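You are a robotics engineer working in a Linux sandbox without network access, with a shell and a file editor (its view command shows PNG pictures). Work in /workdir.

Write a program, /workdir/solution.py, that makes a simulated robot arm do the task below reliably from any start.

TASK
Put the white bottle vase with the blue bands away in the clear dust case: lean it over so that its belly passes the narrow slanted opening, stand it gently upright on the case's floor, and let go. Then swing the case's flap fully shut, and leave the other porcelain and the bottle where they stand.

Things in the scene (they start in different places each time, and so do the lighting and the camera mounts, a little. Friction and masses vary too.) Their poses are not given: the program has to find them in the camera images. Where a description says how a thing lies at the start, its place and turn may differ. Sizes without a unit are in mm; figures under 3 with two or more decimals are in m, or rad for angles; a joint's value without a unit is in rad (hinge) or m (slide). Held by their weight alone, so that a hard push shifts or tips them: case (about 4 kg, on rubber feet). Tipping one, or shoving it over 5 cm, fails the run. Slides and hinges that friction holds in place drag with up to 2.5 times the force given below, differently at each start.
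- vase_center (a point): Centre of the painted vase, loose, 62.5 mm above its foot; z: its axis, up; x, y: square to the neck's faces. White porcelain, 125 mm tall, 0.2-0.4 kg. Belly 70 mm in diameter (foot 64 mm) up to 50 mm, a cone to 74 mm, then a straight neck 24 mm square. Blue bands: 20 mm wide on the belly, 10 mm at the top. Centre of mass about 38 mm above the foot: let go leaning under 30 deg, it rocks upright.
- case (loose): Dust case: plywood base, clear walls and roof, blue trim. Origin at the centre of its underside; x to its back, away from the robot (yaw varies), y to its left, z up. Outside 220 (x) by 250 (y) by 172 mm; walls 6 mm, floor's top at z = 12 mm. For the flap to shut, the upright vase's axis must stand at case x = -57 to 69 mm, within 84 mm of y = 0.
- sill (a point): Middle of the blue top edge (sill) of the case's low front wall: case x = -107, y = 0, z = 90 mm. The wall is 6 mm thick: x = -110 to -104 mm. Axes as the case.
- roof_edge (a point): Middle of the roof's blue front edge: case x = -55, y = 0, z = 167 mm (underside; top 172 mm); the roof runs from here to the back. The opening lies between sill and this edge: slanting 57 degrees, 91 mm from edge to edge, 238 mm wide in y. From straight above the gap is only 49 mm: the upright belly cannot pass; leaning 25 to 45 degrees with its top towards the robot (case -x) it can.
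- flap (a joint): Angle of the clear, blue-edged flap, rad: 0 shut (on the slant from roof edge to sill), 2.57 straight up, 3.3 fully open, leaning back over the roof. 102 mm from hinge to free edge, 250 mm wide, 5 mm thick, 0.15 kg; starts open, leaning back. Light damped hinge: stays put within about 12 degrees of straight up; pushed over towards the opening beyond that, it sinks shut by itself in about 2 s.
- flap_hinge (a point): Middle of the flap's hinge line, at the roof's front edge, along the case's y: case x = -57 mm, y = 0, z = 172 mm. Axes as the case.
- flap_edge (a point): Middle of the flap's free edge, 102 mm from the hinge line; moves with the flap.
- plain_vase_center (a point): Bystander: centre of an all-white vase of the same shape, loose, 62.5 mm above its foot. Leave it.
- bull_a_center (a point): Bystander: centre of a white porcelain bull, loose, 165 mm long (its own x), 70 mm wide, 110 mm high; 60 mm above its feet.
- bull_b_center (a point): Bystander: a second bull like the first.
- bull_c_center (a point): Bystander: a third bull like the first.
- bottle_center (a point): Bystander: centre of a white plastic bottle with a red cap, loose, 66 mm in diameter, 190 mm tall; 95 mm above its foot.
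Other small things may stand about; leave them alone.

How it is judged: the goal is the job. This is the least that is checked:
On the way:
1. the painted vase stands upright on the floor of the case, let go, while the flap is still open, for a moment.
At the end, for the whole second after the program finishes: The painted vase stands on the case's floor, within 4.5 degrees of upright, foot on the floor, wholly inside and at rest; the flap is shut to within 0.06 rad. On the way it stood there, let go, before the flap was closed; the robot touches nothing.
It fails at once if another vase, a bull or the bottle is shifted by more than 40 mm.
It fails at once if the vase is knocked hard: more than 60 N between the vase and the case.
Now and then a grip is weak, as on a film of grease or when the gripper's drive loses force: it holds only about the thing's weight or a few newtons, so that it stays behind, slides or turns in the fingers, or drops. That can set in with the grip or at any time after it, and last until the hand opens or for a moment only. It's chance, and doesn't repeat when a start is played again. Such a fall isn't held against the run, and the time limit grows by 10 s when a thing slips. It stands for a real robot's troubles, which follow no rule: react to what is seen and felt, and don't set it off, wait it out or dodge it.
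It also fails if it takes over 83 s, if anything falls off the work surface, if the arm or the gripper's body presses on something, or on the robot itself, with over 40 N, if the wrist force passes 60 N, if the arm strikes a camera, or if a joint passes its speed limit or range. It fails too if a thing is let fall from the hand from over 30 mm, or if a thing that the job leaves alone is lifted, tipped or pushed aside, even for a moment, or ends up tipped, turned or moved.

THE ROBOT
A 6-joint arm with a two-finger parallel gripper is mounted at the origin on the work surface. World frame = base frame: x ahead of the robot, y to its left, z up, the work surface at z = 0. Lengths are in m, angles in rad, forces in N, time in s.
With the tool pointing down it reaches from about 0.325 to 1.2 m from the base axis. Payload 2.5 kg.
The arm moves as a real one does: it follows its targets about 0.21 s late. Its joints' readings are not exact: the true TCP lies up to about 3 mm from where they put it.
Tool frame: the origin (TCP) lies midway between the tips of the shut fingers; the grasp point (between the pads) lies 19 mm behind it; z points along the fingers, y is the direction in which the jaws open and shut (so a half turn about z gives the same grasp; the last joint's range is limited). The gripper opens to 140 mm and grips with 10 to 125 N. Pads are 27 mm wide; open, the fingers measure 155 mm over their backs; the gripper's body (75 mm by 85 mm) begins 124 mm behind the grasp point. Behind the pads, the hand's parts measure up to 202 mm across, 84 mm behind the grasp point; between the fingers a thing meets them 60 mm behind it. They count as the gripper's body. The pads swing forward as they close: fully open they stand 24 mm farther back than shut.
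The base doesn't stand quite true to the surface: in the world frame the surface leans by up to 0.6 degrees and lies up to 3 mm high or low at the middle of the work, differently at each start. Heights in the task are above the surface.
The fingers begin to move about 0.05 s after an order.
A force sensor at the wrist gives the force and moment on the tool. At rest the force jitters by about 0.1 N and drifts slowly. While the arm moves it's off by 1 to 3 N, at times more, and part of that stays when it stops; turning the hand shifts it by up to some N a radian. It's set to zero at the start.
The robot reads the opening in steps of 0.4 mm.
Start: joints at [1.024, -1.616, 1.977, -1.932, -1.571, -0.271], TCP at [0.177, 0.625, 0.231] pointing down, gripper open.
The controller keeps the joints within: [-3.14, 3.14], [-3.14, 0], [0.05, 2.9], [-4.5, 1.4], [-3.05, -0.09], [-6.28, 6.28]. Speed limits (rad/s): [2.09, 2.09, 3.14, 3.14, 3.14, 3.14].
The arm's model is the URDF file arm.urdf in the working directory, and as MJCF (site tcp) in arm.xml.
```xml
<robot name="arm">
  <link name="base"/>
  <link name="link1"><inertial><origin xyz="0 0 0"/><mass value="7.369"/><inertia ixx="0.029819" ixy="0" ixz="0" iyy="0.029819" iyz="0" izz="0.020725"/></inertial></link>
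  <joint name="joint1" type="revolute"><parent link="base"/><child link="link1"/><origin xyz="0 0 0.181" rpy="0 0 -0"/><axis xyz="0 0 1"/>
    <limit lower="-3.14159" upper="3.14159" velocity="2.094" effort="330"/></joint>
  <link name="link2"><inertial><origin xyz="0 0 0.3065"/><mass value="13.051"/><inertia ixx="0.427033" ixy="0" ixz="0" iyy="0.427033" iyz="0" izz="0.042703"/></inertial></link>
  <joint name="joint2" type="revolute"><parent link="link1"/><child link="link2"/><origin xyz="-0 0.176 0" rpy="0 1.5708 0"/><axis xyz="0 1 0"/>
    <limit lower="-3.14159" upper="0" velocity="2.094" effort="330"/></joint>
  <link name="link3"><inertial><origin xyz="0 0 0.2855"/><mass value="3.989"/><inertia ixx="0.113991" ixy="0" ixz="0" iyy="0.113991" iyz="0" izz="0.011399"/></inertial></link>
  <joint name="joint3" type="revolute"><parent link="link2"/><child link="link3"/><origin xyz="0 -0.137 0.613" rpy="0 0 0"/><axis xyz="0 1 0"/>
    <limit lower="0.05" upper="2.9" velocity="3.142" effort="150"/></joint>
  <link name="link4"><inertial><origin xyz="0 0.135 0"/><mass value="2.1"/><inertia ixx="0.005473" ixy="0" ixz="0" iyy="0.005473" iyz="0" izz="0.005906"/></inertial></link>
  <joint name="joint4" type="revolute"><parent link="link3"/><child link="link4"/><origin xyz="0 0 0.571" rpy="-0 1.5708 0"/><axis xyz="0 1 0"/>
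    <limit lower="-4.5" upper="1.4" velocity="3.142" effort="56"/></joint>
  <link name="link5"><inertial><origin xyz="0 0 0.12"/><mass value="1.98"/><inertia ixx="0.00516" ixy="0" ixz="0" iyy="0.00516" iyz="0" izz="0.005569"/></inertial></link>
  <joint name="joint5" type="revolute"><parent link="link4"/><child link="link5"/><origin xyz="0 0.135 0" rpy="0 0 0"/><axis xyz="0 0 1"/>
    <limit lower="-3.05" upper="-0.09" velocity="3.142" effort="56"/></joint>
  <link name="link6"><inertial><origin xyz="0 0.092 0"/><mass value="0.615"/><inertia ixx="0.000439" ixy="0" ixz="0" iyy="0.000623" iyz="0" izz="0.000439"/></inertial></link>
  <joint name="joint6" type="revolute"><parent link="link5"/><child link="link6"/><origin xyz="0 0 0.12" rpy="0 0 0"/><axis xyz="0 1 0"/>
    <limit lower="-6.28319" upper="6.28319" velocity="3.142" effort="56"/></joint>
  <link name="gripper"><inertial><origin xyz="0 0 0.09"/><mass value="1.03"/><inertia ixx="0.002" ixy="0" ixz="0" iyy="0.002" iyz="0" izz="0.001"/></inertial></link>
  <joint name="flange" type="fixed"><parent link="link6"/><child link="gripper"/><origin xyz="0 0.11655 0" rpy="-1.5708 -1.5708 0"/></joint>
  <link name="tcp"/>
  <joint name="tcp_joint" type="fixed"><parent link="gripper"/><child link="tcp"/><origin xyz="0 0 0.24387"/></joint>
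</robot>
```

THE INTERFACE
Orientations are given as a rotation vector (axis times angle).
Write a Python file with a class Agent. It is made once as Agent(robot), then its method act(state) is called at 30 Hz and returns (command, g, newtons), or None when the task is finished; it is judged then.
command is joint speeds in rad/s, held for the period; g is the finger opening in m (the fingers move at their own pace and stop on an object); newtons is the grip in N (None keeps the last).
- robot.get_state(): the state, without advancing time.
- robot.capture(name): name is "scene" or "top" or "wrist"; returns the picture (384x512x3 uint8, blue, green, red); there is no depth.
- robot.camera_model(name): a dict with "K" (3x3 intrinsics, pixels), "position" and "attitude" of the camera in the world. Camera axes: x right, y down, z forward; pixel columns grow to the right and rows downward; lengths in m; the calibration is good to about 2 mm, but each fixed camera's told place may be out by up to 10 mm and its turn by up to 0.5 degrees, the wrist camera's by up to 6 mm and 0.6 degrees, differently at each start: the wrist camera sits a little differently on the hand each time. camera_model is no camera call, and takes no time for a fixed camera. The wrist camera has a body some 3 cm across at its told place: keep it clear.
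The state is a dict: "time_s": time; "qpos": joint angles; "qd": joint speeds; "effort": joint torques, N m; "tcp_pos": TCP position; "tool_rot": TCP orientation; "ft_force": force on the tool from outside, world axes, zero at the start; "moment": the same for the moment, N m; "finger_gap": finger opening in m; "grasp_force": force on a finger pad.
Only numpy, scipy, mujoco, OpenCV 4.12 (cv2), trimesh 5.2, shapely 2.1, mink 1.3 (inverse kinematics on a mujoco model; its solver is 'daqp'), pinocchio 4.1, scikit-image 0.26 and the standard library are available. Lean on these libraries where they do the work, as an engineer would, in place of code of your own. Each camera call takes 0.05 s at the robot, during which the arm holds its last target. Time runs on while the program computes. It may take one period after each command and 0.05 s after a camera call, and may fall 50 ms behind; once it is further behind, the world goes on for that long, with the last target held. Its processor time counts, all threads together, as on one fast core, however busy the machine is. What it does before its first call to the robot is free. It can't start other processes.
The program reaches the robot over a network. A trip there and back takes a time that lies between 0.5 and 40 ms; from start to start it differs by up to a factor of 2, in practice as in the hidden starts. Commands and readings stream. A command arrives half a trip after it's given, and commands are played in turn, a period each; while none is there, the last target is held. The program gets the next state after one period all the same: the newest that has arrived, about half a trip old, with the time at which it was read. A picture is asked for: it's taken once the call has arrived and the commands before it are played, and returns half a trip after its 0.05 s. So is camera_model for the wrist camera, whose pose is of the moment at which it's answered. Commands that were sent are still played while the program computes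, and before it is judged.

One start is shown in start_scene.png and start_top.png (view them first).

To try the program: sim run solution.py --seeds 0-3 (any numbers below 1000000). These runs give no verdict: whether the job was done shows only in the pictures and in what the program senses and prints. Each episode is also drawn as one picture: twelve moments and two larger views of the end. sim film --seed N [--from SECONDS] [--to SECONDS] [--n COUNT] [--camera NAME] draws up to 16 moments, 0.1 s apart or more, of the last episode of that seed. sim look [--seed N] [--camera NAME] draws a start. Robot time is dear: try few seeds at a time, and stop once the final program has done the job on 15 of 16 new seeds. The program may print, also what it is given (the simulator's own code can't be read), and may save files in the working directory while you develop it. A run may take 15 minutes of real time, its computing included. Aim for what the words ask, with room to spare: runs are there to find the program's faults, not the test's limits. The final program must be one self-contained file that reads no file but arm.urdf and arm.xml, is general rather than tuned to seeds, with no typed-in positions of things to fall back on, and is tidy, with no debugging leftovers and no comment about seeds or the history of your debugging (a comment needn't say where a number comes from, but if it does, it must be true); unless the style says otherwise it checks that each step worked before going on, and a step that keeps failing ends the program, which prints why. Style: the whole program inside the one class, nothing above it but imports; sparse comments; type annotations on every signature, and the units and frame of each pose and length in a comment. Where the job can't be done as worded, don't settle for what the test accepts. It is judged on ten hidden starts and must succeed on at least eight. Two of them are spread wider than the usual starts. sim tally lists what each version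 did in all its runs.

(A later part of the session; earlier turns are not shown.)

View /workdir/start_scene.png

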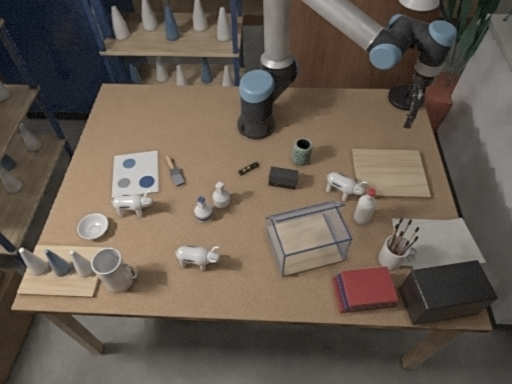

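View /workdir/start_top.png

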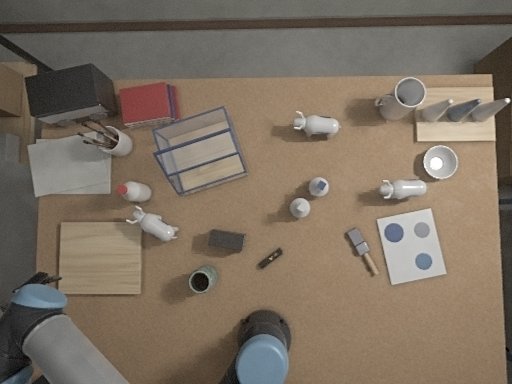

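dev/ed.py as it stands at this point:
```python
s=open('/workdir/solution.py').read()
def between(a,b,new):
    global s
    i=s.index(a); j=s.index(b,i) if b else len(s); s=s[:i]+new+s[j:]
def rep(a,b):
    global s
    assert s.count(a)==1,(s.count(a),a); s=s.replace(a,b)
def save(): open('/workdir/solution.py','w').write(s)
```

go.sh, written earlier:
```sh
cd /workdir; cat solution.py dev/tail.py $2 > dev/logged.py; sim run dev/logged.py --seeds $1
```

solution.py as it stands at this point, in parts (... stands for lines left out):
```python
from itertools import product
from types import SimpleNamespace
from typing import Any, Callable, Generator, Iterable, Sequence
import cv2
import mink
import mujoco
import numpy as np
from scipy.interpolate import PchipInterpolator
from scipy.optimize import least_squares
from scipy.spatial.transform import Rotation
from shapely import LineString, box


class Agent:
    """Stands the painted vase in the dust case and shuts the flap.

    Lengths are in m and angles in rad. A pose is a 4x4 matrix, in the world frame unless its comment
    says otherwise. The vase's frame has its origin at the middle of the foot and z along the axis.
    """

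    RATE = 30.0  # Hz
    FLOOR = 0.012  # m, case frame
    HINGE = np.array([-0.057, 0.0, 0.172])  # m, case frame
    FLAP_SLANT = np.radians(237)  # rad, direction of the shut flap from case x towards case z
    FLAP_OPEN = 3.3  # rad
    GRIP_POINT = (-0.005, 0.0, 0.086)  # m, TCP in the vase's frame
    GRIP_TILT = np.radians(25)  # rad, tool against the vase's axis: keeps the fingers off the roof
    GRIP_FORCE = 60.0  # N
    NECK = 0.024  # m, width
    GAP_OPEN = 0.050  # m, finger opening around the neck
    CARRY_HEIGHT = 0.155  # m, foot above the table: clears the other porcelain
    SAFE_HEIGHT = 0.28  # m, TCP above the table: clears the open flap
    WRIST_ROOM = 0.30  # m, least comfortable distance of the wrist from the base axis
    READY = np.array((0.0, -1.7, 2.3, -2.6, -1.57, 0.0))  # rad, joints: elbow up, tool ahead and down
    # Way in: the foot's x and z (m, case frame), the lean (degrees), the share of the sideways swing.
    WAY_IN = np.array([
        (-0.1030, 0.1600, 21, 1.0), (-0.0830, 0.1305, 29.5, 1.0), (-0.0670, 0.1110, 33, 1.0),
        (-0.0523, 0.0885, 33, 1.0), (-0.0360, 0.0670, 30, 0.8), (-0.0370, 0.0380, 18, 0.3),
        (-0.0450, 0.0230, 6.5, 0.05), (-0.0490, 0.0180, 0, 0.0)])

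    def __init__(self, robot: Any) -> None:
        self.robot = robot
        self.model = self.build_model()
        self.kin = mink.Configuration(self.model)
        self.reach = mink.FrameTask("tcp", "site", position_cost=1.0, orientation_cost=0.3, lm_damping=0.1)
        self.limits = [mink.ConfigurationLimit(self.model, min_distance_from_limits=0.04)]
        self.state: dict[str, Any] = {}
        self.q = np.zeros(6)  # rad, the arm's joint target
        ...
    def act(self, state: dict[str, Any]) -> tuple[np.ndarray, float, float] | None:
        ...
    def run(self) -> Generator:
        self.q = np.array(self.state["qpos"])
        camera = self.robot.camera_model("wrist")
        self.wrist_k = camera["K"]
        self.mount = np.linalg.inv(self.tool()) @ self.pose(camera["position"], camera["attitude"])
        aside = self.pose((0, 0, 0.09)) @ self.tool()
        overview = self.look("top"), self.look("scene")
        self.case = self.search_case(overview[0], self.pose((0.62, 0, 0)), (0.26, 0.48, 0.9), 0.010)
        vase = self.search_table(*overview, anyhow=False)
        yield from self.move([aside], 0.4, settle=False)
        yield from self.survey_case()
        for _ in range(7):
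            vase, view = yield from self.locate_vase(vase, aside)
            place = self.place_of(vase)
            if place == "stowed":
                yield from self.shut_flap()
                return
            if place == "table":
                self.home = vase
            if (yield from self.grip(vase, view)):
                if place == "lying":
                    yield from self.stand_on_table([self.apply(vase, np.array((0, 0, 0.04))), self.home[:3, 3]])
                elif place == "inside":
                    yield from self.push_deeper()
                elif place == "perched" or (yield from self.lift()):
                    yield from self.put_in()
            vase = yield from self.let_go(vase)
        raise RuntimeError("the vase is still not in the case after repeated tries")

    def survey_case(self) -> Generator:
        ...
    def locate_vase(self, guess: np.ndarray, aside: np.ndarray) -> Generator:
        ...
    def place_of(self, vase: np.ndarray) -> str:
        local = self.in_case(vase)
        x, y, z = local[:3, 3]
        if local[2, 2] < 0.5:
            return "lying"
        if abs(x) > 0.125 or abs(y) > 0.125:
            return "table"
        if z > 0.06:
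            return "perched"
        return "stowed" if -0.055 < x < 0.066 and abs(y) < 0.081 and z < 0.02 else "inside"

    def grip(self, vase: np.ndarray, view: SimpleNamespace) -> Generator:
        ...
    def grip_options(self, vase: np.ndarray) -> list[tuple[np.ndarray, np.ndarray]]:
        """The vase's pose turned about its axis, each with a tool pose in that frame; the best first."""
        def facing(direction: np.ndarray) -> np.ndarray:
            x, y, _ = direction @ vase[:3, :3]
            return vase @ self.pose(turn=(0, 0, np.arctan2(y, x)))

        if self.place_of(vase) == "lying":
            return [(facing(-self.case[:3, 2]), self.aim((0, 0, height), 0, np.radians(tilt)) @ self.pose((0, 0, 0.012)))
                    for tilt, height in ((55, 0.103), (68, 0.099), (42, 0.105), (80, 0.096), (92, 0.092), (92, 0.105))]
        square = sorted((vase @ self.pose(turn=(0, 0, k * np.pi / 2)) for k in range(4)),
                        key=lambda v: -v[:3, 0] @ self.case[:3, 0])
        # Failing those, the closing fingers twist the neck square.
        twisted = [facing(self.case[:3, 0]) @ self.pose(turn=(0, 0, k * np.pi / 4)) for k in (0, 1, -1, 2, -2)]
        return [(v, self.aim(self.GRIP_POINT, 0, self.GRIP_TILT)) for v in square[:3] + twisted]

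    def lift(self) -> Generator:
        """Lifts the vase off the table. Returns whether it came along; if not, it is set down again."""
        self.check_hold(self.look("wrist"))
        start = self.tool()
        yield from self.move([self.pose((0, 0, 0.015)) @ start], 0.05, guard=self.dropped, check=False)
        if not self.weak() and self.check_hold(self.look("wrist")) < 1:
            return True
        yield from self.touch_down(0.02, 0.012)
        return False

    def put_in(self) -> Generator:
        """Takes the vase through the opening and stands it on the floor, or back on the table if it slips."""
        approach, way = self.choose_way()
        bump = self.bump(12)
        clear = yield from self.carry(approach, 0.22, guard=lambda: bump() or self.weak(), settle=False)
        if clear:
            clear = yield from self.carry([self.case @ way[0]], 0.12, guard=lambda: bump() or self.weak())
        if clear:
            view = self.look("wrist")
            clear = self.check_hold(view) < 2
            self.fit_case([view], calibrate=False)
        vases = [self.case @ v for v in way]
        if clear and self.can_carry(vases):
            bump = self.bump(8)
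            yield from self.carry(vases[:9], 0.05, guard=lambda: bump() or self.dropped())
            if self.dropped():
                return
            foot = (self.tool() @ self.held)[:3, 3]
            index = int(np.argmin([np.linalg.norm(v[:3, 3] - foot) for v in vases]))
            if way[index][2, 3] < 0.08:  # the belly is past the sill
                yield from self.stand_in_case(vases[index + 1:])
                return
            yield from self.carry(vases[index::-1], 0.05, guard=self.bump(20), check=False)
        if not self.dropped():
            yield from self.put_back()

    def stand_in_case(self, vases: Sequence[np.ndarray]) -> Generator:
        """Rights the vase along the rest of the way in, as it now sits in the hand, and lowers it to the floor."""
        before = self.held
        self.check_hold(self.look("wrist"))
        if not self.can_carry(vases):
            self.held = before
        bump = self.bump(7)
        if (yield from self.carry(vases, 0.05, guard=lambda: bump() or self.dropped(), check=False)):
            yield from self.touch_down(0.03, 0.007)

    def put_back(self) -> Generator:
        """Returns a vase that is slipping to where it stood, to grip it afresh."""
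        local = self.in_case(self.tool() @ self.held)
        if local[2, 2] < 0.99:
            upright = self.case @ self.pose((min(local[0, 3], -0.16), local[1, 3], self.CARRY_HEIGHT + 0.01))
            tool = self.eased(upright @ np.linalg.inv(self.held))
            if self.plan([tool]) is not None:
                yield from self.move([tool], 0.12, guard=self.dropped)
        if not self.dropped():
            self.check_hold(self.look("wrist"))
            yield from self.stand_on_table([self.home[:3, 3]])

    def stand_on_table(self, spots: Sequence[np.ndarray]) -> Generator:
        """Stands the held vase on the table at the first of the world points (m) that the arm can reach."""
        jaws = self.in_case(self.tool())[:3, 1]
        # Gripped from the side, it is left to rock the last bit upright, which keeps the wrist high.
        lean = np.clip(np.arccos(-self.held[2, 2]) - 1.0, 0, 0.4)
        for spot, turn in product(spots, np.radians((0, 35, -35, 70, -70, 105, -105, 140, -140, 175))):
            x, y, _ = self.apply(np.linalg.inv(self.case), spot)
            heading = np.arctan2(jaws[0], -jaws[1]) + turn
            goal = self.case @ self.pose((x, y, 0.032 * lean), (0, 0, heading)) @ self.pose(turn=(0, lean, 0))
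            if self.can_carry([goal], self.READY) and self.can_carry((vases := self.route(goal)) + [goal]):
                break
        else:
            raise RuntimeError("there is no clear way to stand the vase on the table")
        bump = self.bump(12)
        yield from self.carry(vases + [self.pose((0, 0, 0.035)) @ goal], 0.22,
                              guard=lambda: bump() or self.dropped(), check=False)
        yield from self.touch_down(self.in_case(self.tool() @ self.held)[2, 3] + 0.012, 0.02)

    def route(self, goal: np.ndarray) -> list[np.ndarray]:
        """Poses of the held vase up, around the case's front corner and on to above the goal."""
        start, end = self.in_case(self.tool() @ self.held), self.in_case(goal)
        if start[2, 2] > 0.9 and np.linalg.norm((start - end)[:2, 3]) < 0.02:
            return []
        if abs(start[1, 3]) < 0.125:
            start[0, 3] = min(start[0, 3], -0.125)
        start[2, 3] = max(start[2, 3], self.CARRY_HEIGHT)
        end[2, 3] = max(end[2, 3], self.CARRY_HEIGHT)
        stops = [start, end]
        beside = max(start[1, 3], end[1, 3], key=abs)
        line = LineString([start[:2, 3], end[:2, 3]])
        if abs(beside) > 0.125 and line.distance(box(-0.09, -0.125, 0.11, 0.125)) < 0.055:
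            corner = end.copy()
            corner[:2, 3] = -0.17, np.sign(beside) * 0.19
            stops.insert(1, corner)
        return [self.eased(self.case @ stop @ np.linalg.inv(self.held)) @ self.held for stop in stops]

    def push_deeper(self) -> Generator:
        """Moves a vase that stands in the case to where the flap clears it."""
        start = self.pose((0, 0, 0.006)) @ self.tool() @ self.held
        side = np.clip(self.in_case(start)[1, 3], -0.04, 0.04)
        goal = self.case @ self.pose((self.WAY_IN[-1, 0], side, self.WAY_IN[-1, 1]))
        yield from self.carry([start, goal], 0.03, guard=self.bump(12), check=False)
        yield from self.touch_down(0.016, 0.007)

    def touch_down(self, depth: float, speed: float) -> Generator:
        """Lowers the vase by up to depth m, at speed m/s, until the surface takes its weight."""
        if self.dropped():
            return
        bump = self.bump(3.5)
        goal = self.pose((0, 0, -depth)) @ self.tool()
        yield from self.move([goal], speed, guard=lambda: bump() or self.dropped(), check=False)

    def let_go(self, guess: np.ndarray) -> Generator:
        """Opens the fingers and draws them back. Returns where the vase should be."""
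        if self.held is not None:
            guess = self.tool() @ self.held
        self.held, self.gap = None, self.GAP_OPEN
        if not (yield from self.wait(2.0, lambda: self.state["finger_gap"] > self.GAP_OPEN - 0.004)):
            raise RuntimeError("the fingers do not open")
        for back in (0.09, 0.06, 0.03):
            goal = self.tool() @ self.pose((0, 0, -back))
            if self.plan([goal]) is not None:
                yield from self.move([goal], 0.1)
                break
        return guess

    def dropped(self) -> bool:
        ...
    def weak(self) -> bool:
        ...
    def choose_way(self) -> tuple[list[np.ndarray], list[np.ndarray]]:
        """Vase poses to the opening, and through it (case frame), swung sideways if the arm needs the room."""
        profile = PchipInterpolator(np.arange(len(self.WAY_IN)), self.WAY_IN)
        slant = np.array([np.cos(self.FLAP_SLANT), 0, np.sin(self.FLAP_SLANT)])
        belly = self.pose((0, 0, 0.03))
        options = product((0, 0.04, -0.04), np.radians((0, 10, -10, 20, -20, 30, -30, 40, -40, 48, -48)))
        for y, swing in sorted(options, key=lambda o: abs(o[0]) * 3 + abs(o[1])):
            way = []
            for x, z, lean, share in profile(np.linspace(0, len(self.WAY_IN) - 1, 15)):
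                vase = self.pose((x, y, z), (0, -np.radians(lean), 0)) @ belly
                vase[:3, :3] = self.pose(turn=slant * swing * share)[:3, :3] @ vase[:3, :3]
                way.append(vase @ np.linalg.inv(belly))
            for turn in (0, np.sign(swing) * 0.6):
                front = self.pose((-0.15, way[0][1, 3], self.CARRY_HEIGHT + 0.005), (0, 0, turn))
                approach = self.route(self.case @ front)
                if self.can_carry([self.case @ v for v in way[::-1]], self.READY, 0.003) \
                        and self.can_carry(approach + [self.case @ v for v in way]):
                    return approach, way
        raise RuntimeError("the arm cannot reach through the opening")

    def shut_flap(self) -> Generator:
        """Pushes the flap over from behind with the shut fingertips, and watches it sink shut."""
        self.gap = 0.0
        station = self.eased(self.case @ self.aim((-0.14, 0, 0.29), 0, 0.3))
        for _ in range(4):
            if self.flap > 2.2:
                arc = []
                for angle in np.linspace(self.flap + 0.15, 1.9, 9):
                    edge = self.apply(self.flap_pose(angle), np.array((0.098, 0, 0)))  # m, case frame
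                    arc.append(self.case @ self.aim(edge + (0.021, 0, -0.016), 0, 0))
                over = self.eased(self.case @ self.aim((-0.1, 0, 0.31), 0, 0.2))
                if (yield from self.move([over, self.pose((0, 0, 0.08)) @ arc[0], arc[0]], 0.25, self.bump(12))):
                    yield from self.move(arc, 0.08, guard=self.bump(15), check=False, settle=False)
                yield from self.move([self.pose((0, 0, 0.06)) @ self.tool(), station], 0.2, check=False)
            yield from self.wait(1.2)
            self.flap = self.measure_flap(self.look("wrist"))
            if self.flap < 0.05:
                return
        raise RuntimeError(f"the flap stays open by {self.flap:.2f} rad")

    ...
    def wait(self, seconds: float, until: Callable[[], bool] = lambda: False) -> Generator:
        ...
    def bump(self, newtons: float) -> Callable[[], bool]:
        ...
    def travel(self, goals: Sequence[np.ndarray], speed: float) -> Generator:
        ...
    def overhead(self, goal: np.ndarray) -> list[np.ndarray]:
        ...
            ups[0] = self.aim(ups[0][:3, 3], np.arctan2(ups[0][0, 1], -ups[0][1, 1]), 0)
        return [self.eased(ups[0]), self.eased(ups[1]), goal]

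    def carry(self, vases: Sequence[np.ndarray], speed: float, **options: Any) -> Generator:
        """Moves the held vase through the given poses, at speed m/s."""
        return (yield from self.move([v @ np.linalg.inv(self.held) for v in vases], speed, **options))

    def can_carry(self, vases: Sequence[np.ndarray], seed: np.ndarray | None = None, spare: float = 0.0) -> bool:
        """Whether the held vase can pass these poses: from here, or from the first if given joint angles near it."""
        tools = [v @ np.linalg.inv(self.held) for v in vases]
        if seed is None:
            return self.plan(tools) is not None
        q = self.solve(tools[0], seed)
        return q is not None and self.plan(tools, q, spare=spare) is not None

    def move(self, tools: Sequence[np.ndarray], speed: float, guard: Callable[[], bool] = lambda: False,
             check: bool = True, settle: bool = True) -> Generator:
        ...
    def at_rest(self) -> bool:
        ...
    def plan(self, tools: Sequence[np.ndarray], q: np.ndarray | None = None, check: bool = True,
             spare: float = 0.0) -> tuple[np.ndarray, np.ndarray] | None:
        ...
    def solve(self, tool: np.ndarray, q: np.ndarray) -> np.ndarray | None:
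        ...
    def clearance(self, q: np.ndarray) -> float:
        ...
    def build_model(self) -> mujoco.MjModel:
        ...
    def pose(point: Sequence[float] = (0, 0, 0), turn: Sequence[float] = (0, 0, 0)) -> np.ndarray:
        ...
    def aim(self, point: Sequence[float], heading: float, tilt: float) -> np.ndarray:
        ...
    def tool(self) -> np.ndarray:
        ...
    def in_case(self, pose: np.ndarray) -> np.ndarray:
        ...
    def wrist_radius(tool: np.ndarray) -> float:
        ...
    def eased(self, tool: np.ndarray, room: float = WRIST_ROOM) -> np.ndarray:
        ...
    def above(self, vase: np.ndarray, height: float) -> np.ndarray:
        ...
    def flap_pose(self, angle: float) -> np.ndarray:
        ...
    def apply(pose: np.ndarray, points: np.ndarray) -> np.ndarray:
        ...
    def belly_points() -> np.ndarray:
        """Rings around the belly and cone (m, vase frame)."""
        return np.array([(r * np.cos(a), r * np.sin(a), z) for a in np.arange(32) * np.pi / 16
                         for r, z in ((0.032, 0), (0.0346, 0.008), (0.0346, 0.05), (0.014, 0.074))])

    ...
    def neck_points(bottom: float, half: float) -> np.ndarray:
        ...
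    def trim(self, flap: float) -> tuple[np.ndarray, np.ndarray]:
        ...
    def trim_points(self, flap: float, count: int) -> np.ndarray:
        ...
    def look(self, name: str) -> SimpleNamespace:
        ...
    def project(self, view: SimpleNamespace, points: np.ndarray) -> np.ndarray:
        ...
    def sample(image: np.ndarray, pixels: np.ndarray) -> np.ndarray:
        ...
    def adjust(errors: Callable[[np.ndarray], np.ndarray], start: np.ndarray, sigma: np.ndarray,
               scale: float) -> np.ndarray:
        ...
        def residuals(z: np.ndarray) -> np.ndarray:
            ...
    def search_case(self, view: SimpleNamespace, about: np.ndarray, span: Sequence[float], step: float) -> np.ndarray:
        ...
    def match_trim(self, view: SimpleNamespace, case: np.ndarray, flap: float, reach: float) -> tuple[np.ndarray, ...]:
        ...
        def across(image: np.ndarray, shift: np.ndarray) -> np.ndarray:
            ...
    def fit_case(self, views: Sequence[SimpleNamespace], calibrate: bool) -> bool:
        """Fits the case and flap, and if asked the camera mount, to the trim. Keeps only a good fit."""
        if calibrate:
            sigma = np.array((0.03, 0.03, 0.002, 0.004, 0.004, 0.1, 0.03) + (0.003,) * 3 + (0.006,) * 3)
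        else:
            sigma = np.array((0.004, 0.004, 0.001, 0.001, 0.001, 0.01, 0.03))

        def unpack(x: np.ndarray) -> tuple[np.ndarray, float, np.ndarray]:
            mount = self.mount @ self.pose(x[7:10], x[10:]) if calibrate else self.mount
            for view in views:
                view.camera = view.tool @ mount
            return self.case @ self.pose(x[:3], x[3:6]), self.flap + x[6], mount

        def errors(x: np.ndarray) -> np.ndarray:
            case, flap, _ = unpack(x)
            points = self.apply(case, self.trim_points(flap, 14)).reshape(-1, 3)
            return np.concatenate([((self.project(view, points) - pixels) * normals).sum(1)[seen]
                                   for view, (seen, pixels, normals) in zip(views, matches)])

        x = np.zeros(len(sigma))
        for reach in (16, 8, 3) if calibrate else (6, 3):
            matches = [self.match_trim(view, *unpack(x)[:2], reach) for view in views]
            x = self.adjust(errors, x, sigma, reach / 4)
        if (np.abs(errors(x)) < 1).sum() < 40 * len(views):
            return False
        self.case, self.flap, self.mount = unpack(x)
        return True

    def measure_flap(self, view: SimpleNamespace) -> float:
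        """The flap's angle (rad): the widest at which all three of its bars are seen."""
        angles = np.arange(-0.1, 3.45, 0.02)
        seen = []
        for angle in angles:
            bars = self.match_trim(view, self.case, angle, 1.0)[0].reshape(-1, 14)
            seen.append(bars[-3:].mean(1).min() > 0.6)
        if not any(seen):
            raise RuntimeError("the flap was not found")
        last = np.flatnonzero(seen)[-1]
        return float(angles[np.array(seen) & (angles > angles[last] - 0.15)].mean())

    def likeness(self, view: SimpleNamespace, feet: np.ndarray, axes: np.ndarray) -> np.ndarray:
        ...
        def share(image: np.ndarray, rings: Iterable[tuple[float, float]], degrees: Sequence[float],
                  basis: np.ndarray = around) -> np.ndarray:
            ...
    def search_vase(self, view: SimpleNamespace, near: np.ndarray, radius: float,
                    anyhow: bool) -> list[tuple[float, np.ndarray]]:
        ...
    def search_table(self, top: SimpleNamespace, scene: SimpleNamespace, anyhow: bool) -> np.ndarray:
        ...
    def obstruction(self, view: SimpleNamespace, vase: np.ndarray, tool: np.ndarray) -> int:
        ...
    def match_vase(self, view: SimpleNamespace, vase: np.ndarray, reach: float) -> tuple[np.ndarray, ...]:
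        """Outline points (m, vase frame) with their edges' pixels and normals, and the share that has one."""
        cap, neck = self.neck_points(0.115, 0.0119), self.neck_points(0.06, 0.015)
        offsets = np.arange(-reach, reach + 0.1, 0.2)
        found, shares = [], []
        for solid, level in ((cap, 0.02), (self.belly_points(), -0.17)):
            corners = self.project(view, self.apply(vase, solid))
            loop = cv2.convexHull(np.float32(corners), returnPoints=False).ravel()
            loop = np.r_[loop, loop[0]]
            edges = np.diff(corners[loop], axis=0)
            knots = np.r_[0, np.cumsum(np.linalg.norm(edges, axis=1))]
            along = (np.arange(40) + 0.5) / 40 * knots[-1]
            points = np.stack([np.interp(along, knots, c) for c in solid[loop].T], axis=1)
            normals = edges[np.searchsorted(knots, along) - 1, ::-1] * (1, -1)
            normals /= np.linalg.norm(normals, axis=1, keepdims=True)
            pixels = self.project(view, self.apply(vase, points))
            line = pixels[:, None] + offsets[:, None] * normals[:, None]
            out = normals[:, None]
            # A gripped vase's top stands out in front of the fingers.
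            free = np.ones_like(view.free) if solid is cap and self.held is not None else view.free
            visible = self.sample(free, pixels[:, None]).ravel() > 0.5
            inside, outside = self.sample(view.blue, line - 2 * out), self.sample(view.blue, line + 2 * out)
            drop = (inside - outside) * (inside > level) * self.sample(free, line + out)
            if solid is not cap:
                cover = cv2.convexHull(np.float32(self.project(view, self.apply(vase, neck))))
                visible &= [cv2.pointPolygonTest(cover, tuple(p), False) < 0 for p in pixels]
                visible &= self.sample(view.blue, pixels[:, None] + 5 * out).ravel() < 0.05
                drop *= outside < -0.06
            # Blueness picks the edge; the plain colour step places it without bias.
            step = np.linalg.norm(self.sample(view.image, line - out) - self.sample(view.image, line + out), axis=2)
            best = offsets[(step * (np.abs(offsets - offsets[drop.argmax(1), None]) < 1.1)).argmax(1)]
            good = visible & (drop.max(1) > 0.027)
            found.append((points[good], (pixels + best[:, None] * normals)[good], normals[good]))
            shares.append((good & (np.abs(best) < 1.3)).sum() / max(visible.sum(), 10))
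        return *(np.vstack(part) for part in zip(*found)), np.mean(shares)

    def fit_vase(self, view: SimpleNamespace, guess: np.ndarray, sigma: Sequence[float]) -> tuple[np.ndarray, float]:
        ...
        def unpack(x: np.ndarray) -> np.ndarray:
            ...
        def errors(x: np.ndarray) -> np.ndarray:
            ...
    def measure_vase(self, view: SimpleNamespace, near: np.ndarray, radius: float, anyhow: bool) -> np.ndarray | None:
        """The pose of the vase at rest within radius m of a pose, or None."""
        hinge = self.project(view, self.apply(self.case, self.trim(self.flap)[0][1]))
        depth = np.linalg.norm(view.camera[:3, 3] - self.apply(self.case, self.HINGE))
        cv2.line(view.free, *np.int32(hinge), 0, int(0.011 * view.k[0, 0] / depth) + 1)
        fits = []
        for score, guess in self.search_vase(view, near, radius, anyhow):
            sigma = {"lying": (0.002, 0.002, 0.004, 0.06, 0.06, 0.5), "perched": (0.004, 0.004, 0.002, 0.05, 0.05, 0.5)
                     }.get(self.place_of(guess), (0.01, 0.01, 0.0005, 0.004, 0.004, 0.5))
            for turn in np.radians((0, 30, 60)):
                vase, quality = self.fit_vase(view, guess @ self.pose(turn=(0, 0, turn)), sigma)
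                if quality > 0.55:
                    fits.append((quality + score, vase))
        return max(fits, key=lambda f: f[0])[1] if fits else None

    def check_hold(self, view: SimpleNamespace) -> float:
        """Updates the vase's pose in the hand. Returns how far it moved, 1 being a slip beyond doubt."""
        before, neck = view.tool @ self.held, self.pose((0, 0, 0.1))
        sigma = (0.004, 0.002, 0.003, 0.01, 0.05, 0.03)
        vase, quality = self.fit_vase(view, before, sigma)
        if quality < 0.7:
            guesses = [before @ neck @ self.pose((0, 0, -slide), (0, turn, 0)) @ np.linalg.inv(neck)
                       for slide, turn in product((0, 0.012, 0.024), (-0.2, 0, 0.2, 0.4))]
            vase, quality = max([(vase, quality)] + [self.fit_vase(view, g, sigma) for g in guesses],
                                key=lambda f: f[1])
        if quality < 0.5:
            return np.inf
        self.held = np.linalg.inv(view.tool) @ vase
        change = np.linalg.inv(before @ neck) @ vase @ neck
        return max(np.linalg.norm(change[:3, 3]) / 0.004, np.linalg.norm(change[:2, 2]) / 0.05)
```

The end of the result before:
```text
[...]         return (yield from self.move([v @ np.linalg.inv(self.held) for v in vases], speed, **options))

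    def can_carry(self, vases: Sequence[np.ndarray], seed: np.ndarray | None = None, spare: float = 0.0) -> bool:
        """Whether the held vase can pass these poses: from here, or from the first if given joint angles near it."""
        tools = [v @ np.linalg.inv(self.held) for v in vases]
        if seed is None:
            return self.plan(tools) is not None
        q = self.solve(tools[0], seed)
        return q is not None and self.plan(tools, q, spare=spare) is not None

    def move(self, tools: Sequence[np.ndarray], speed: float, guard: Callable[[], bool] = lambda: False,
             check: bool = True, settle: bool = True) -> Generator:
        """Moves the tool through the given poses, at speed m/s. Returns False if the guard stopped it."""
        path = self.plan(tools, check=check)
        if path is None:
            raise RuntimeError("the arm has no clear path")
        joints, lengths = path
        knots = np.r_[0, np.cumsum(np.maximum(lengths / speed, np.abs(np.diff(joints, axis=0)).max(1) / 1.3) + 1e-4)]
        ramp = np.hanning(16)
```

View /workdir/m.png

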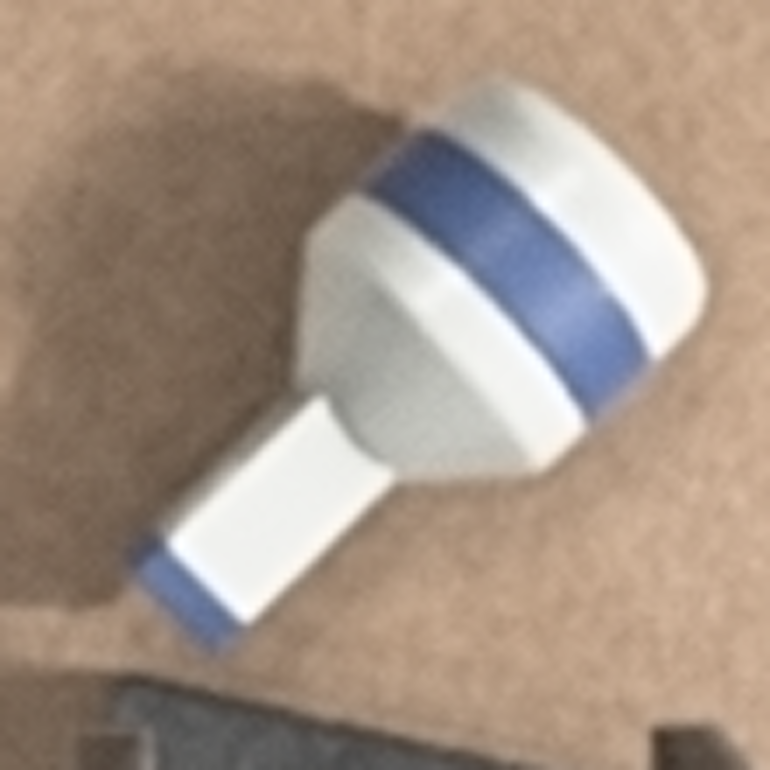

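```bash
cd /workdir; cat > dev/e9.py <<'E'
from ed import *
rep("(0.0346, 0.008)","(0.0346, 0.005)")
between("    def put_in(self","    def put_back",'''    def put_in(self) -> Generator:
        """Takes the vase through the opening and stands it on the floor, or back on the table if it slips."""
        for _ in range(3):
            approach, way = self.choose_way()
            bump = self.bump(12)
            arrived = yield from self.carry(approach, 0.22, guard=lambda: bump() or self.weak(), settle=False)
            if arrived:
                arrived = yield from self.carry([self.case @ way[0]], 0.12, guard=lambda: bump() or self.weak())
            view = self.look("wrist")
            if self.weak() or self.check_hold(view) > 2:
                break
            if not arrived:
                continue
            self.fit_case([view], calibrate=False)
            vases = [self.case @ v for v in way]
            if not self.can_carry(vases):
                continue
            bump = self.bump(8)
            yield from self.carry(vases[:self.PAST_SILL + 1], 0.05, guard=lambda: bump() or self.dropped())
            if self.dropped():
                return
            foot = (self.tool() @ self.held)[:3, 3]
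            index = int(np.argmin([np.linalg.norm(v[:3, 3] - foot) for v in vases]))
            if index >= self.PAST_SILL - 1:
                yield from self.stand_in_case(vases[index + 1:])
                return
            yield from self.carry(vases[index::-1], 0.05, guard=self.bump(20), check=False)
            if self.weak() or self.check_hold(self.look("wrist")) > 2:
                break
        if not self.dropped():
            yield from self.put_back()

    def stand_in_case(self, vases: Sequence[np.ndarray]) -> Generator:
        """Rights the vase along the rest of the way in, as it now sits in the hand, and lowers it to the floor."""
        before = self.held
        self.check_hold(self.look("wrist"))
        if not self.can_carry(vases):
            self.held = before
        bump = self.bump(7)
        yield from self.carry(vases, 0.05, guard=lambda: bump() or self.dropped(), check=False)
        yield from self.touch_down(self.FLOOR, 0.007)

''')
rep("(-0.0490, 0.0180, 0, 0.0)])\n","(-0.0490, 0.0180, 0, 0.0)])\n    WAY_STEPS = 15  # poses along the way in\n    PAST_SILL = 8  # the one at which the belly is through the opening\n")
rep("len(self.WAY_IN) - 1, 15)","len(self.WAY_IN) - 1, self.WAY_STEPS)")
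between("    def touch_down","    def let_go",'''    def touch_down(self, level: float, speed: float) -> Generator:
        """Lowers the vase at speed m/s until a surface, expected at level m (case frame), takes its weight."""
        depth = self.in_case(self.tool() @ self.held)[2, 3] - level + 0.012  # m
        goal = self.pose((0, 0, -depth)) @ self.tool()
        hanging = self.state["ft_force"][2]  # N
        for _ in range(3):
            if self.dropped():
                return
            bump = self.bump(3.5)
            unfelt = yield from self.move([goal], speed, guard=lambda: bump() or self.dropped(), check=False)
            # A grip too weak to feel the surface through has let the vase slide onto it by now.
            if unfelt or self.state["ft_force"][2] > hanging + 0.8:
                return

''')
rep("self.touch_down(0.02, 0.012)","self.touch_down(0.0, 0.012)")
rep("self.touch_down(0.016, 0.007)","self.touch_down(self.FLOOR, 0.007)")
rep('''        yield from self.carry(vases + [self.pose((0, 0, 0.035)) @ goal], 0.22,
                              guard=lambda: bump() or self.dropped(), check=False)
        yield from self.touch_down(self.in_case(self.tool() @ self.held)[2, 3] + 0.012, 0.02)''','''        low = self.pose((0, 0, 0.028)) @ goal
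        yield from self.carry(vases + [low], 0.22, guard=lambda: bump() or self.dropped(), check=False)
        yield from self.touch_down(0.0, 0.013)''')
rep("        # Failing those, the closing fingers twist the neck square.\n        twisted =","        askew =")
rep("square[:3] + twisted","square[:3] + askew")
between("            return [(facing(-self.case","        square = sorted",'''            # The tool's angle to the axis (degrees), and where it crosses the axis (m, vase frame).
            holds = ((55, 0.103), (68, 0.099), (42, 0.105), (80, 0.096), (92, 0.092), (92, 0.105))
            return [(facing(-self.case[:3, 2]), self.aim((0, 0, z), 0, np.radians(tilt)) @ self.pose((0, 0, 0.012)))
                    for tilt, z in holds]
''')
between("    def can_carry","    def move(",'''    def can_carry(self, vases: Sequence[np.ndarray], afresh: bool = False, spare: float = 0.0) -> bool:
        """Whether the held vase can pass these poses: from here, or afresh from the first with spare m to spare."""
        tools = [v @ np.linalg.inv(self.held) for v in vases]
        if not afresh:
            return self.plan(tools) is not None
        q = self.solve(tools[0], self.READY)
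        return q is not None and self.plan(tools, q, spare=spare) is not None

''')
rep("or afresh from the first with spare m to spare","or afresh from the first, clear by spare m")
rep("self.can_carry([goal], self.READY)","self.can_carry([goal], afresh=True)")
between("            for turn in (0, np.sign(swing)","        raise RuntimeError(\"the arm cannot reach through",'''            vases = [self.case @ v for v in way]
            if not self.can_carry(vases[::-1], afresh=True, spare=0.003):
                continue
            for turn in (0, np.sign(swing) * 0.6):
                front = self.pose((-0.15, way[0][1, 3], self.CARRY_HEIGHT + 0.005), (0, 0, turn))  # case frame
                approach = self.route(self.case @ front)
                if self.can_carry(approach + vases):
                    return approach, way
''')
rep("        options = product((0, 0.04, -0.04)","        # The place along the opening (m, case y) and the swing about the opening's slant.\n        options = product((0, 0.04, -0.04)")
rep('''        if not any(seen):
            raise RuntimeError("the flap was not found")
''','''        if not any(seen):
            return self.flap
''')
rep("the widest at which all three of its bars are seen.","the widest at which all three of its bars are seen, else the last known.")
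rep("min() > 0.6)","min() > 0.55)")
rep('f"the flap stays open by {self.flap:.2f} rad"','f"the flap was not seen to shut; it was last seen at {self.flap:.2f} rad"')
rep("        self.case = self.search_case(overview[0], self.pose((0.62, 0, 0)), (0.26, 0.48, 0.9), 0.010)\n","        workspace = self.pose((0.62, 0, 0))  # middle of the searched part of the table\n        self.case = self.search_case(overview[0], workspace, (0.26, 0.48, 0.9), 0.010)\n")
rep("@ self.tool()\n        overview","@ self.tool()  # out of the fixed cameras' way\n        overview")
rep("        x, y, z = local[:3, 3]\n        if local[2, 2] < 0.5","        x, y, z = local[:3, 3]  # m, case frame\n        if local[2, 2] < 0.5")
rep("        start, end = self.in_case(self.tool() @ self.held), self.in_case(goal)\n","        start, end = self.in_case(self.tool() @ self.held), self.in_case(goal)  # case frame, as are the stops\n")
rep("        side = np.clip(self.in_case(start)[1, 3], -0.04, 0.04)\n","        side = np.clip(self.in_case(start)[1, 3], -0.04, 0.04)  # m, case y\n")
rep("        for back in (0.09, 0.06, 0.03):\n","        for back in (0.09, 0.06, 0.03):  # m, along the tool's z\n")
rep("        station = self.eased(self.case @ self.aim((-0.14, 0, 0.29), 0, 0.3))\n","        station = self.eased(self.case @ self.aim((-0.14, 0, 0.29), 0, 0.3))  # outside the flap's sweep\n")
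rep("    says otherwise. The vase's frame has its origin at the middle of the foot and z along the axis.\n","    says otherwise; numbers written to the right of `frame @` are in that frame, and to the left of a\n    pose, in the world's. The vase's frame has its origin at the middle of the foot and z along the axis.\n")
between('            sigma = {"lying"','            for turn in np.radians((0, 30, 60))','''            sigma = {"lying": (0.0015, 0.0015, 0.004, 0.03, 0.03, 0.5),  # m and rad, vase frame
                     "perched": (0.004, 0.004, 0.002, 0.05, 0.05, 0.5),
                     }.get(self.place_of(guess), (0.01, 0.01, 0.0005, 0.004, 0.004, 0.5))
''')
rep("        sigma = (0.004, 0.002, 0.003, 0.01, 0.05, 0.03)\n","        sigma = (0.004, 0.002, 0.003, 0.01, 0.05, 0.03)  # m and rad, vase frame\n")
rep("        if calibrate:\n            sigma","        # Unknowns: the case's shift (m) and turn (rad) in its own frame, the flap's turn, the mount's likewise.\n        if calibrate:\n            sigma")
rep("        for solid, level in","        # Each outlined part, with the least blueness expected inside it.\n        for solid, level in")
save()
E
python3 dev/e9.py; awk 'length>120{print FILENAME": "FNR}' solution.py; export OMP_NUM_THREADS=1; for m in '' back in; do python3 dev/mc.py 80 "$m" 3; done; sh dev/go.sh 100-105 | sed 's/array//g' | cut -c1-170
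```

```text
 Counter({'ok': 80})
t,v,q6 mean/max [37.745  1.584  1.605] [39.6  1.7  2.5]
back Counter({'ok': 80})
t,v,q6 mean/max [59.136  1.628  1.611] [63.   1.7  2.5]
in Counter({'ok': 69, 'locate_vase:143': 11})
t,v,q6 mean/max [43.039  1.602  1.626] [45.   1.7  2.5]
locate_vase:143 6 [ 0.621  0.103 -0.144] [ 0.643 -0.205  0.   ]
locate_vase:143 7 [0.636 0.269 0.303] [ 0.494 -0.216  0.   ]
locate_vase:143 9 [0.678 0.086 0.113] [ 0.564 -0.146  0.   ]
seed 100: ran (41.51 s, 0.38 s of it while the program computed)
  peaks (forces smoothed over 0.04 s; joint_speed as a share of its limit): {'wrist_N': 4.94, 'joint_speed': 0.5}
  printed:
      7.3 case True [645.  176.   -3.3   0.1   0.4 -10.4] d [-0.3  2.  -3.3  0.1  0.4  0.1] flap 3.298 [-0.6 -2.3  1.7  0.   0.1 -0.1]
      9.8 vase (0.05, False) ('table', ([-120.6, -263.6,    0.1,   -0.2,   -0. ,   56.3]), ([ 0.7, 16.6, -2.8])) [0.97, 1.0, 1.0]
     14.6 hold 0.39 [-0.1 -0.1 -1.6 -0.1  0.1  0.4] [0.96] gap 0.021777 59.5
     15.8 hold 0.03 [-0.1 -0.  -1.7 -0.1  0.1  0.3] [0.97] gap 0.021777 59.2
     15.8 way [-103.    0.  160.    0.  -21.    0.]
     20.3 hold 0.25 [-1.5  0.5 -1.5  0.1  0.8  0.5] [0.88] gap 0.021777 59.2
     20.3 case True  d [ 0.5  0.2  0.6  0.   0.  -0.1] flap 3.306 
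     23.9 hold 0.2 [-0.3  0.2 -1.8 -0.   0.2  0.3] [0.96] gap 0.021777 59.2
     29.3 guard [-49.2  -0.1   9.2  -0.    0.    0. ] [-0.3  0.8 -0.7] 0.021777 59
     32.4 vase (0.05, False) ('stowed', ([-49.2,  -0.2,  12. ,  -0. ,   0. ,  -1.9]), ([-0. , -0.1,  2.7])) [0.8, 0.84, 0.82, 0.02, 0.04, 0.0, 0.13, 0.03, 0.03]
     40.2 flap -0.04
     40.2 end cpu 1.4 /workdir/dev/d/r_1799227926809597418.pkl
seed 101: ran (41.62 s, 0.46 s of it while the program computed)
  peaks (forces smoothed over 0.04 s; joint_speed as a share of its limit): {'wrist_N': 6.0, 'joint_speed': 0.5}
  printed:
      7.3 case True [696.5 120.1  -0.9  -0.1  -0.2   9. ] d [ 1.1  3.9 -0.9 -0.1 -0.2 -0.7] flap 3.295 [-0.2 -2.2  1.6  0.1 -0.1  0.1]
      9.2 vase (0.05, False) ('table', ([-150.8, -264.5,   -0.1,   -0.2,   -0. ,   -0.7]), ([ 1.2,  2. , -0.9])) [1.0, 1.0, 1.0]
     13.8 hold 0.13 [ 0.3  0.1 -0.5  0.1 -0.1  0.5] [0.97] gap 0.021777 59.3
     15.1 hold 0.13 [-0.3  0.4 -1.   0.2  0.2  0.8] [0.97] gap 0.021777 58.9
     15.1 way [-103.3   -4.2  160.2   -6.9  -20.9   -7.3]
     19.8 hold 0.19 [-0.3  0.1 -1.7  0.1  0.2  0.8] [0.85] gap 0.021777 58.9
     19.8 case True  d [ 0.   0.2  0.2  0.   0.  -0.2] flap 3.31 
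     23.4 hold 0.15 [ 0.   0.  -1.1  0.1  0.   0.6] [0.96] gap 0.021777 59.0
     29.2 guard [-49.5   0.1  10.5   0.    0.1  -0. ] [ 1.6 -0.4 -0.7] 0.021777 59
     32.4 vase (0.05, False) ('stowed', ([-50.3,   0.6,  11.9,  -0. ,   0.1,  -3.9]), ([-0.9,  0.3,  1.4])) [0.96, 0.93, 0.93, 0.0, 0.0, 0.0, 0.0, 0.0, 0.0]
     40.2 flap -0.01
     40.2 end cpu 1.6 /workdir/dev/d/r_1799227919850154055.pkl
seed 102: ran (43.65 s, 0.39 s of it while the program computed)
  peaks (forces smoothed over 0.04 s; joint_speed as a share of its limit): {'wrist_N': 5.29, 'joint_speed': 0.62}
  printed:
      7.4 case True [541.7  77.9  -2.    0.3   0.2  -1.4] d [-4.2 -4.2 -2.   0.3  0.2 -0.5] flap 3.296 [-0.1  4.3 -3.2 -0.1 -0.   0.1]
      9.6 vase (0.05, False) ('table', ([ -36.7, -409.7,    0. ,   -0.1,   -0.1,  -28.4]), ([-10.1,  -5.6,  -3.6])) [0.99, 0.99, 0.99]
     13.9 hold 0.18 [-0.9  0.3 -0.3 -0.2  0.4  0.2] [0.96] gap 0.021777 59.7
     15.1 hold 0.09 [-0.9  0.   0.1 -0.4  0.3  0.2] [0.95] gap 0.021777 59.2
     15.1 way [-105.7   27.9  161.8  -20.8  -20.5  -21.9]
     21.0 hold 0.65 [-0.9 -0.8 -2.4 -0.6  0.6  0.7] [0.81] gap 0.021777 59.3
     21.0 case True  d [-0.3 -0.5  0.4  0.   0.  -0.1] flap 3.295 
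     24.9 hold 0.14 [-0.2 -0.3 -2.4 -0.4  0.3  0.4] [0.9] gap 0.021777 59.3
     31.0 guard [-49.1  40.   10.1   0.    0.    0. ] [ 0.6 -0.   0.1] 0.021777 60
     34.5 vase (0.05, False) ('stowed', ([-48.8,  39.8,  11.9,  -0. ,   0. ,  -7.4]), ([ 0.3, -0.2,  1.9])) [0.83, 0.79, 0.68, 0.0, 0.12, 0.0]
     42.3 flap -0.01
     42.3 end cpu 1.8 /workdir/dev/d/r_1799227922822429182.pkl
seed 103: ran (43.6 s, 0.56 s of it while the program computed)
  peaks (forces smoothed over 0.04 s; joint_speed as a share of its limit): {'wrist_N': 5.33, 'joint_speed': 0.57}
  printed:
      7.1 case True [554.2 214.5  -1.6   0.1  -0.   17.9] d [-0.7  3.9 -1.6  0.1 -0.1  0.8] flap 3.298 [-3.4 -1.  -1.2  0.2  0.1 -0.2]
      9.4 vase (0.05, False) ('table', ([-174.6, -495.3,   -0.1,   -0.2,    0.2,   50.8]), ([ -0.1, -18.2,  -2.5])) [0.92, 0.96, 0.96]
     13.7 hold 0.19 [-0.3  0.6 -0.7  0.2  0.3  1. ] [0.95] gap 0.021777 59.5
     14.9 hold 0.18 [-0.4  0.8 -1.4  0.3  0.3  1.4] [0.94] gap 0.021777 59.2
     14.9 way [-107.8  -24.4  163.1   27.7  -20.1   29.2]
     20.8 hold 0.25 [-1.8  0.4 -0.7  0.1  1.   1.1] [0.8] gap 0.021777 59.2
     20.8 case True  d [ 0.7  0.2  0.4  0.   0.  -0.1] flap 3.308 
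     24.8 hold 0.14 [-0.9  0.8 -0.9  0.3  0.7  0.9] [0.95] gap 0.021777 59.2
     31.0 guard [-49.  -40.   10.6   0.    0.    0. ] [-0.8 -0.5  0.7] 0.021777 59
     34.4 vase (0.05, False) ('stowed', ([-47.7, -40.7,  11.9,  -0.1,  -0.1,  -0.3]), ([ 1.4, -0.2,  1.3])) [0.88, 0.88, 0.86, 0.0, 0.0, 0.0, 0.06, 0.08, 0.13]
     42.2 flap 0.01
     42.2 end cpu 1.8 /workdir/dev/d/r_1799227920002843144.pkl
seed 104: ran (44.08 s, 0.38 s of it while the program computed)
  peaks (forces smoothed over 0.04 s; joint_speed as a share of its limit): {'wrist_N': 5.2, 'joint_speed': 0.61}
  printed:
      7.5 case True [546.3  64.3  -0.7   0.2   0.4  -7.4] d [ 1.1  1.4 -0.7  0.2  0.4  0.5] flap 3.299 [ 0.9 -2.1  1.5 -0.1 -0.   0.1]
      9.7 vase (0.05, False) ('table', ([ -52.1, -245.2,   -0. ,   -0.1,   -0.2,  -26.3]), ([ 8.7, -1.6, -1.2])) [1.0, 1.0, 0.99]
     14.1 hold 0.25 [-1.2  0.4  0.4 -0.1  0.3  0.2] [0.95] gap 0.021777 59.7
     16.0 hold 0.07 [-1.3  0.   0.5 -0.3  0.4  0.2] [0.96] gap 0.021777 59.3
     16.0 way [-104.2   31.7  160.8  -13.8  -20.8  -14.6]
     21.5 hold 0.13 [-1.4  0.3  0.  -0.1  0.4 -0.1] [0.96] gap 0.021777 59.3
     21.5 case True  d [-0.6  0.1  1.1  0.   0.   0. ] flap 3.302 
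     25.8 hold 0.14 [-1.9  0.3 -0.5 -0.1  0.8 -0.3] [0.88] gap 0.021777 59.3
     31.8 guard [-49.1  40.   10.9   0.    0.    0. ] [-0.8 -0.2  1.2] 0.021777 60
     35.0 vase (0.05, False) ('stowed', ([-47.5,  39.7,  12. ,   0. ,   0.1,  -1.8]), ([ 1.6, -0.5,  1. ])) [0.8, 0.84, 0.79, 0.0, 0.0, 0.0, 0.07, 0.07, 0.05]
     42.7 flap -0.02
     42.7 end cpu 1.6 /workdir/dev/d/r_1799227994703305572.pkl
seed 105: ran (41.93 s, 0.42 s of it while the program computed)
  peaks (forces smoothed over 0.04 s; joint_speed as a share of its limit): {'wrist_N': 8.01, 'joint_speed': 0.51}
  printed:
      7.2 case True [665.5 134.5   0.7   0.    0.3   6.1] d [-7.4  1.3  0.7  0.1  0.3 -0.6] flap 3.301 [-5.   2.3  2.7 -0.   0.   0.2]
      9.3 vase (0.05, False) ('table', ([-202. , -239.7,   -0.1,   -0.3,    0. ,   41.5]), ([-12.6, -11.4,   1.3])) [0.76, 1.0, 0.99]
     14.5 hold 0.14 [-0.3  0.6 -0.5  0.4  0.2  0.5] [0.95] gap 0.021777 58.7
     15.7 hold 0.15 [-0.9  0.7 -0.   0.5  0.4  0.5] [0.96] gap 0.021777 58.5
     15.7 way [-103.3   -4.2  160.2   -6.9  -20.9   -7.3]
     20.4 hold 0.35 [-0.5 -0.5 -1.4 -0.   0.1  1.1] [0.77] gap 0.021777 58.6
     20.4 case True  d [ 0.1 -0.2  0.2  0.   0.  -0.2] flap 3.318 
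     24.1 hold 0.14 [-0.4 -0.3 -0.8  0.  -0.1  1.3] [0.95] gap 0.021777 58.6
     29.6 guard [-49.2   0.   10.7   0.    0.   -0. ] [ 0.7 -1.2 -0.2] 0.021777 59
     32.8 vase (0.05, False) ('stowed', ([-48.4,   0.6,  12. ,   0.1,   0. ,  88.4]), ([0.8, 0.7, 1.3])) [0.78, 0.78, 0.78, 0.04, 0.02, 0.0]
     40.5 flap -0.01
     40.5 end cpu 1.6 /workdir/dev/d/r_1799227992032785071.pkl
seed 100 drawn, picture: /workdir/pics/film_22_100.png
seed 101 drawn, picture: /workdir/pics/film_22_101.png
seed 102 drawn, picture: /workdir/pics/film_22_102.png
seed 103 drawn, picture: /workdir/pics/film_22_103.png
seed 104 drawn, picture: /workdir/pics/film_22_104.png
seed 105 drawn, picture: /workdir/pics/film_22_105.png
6 run
```

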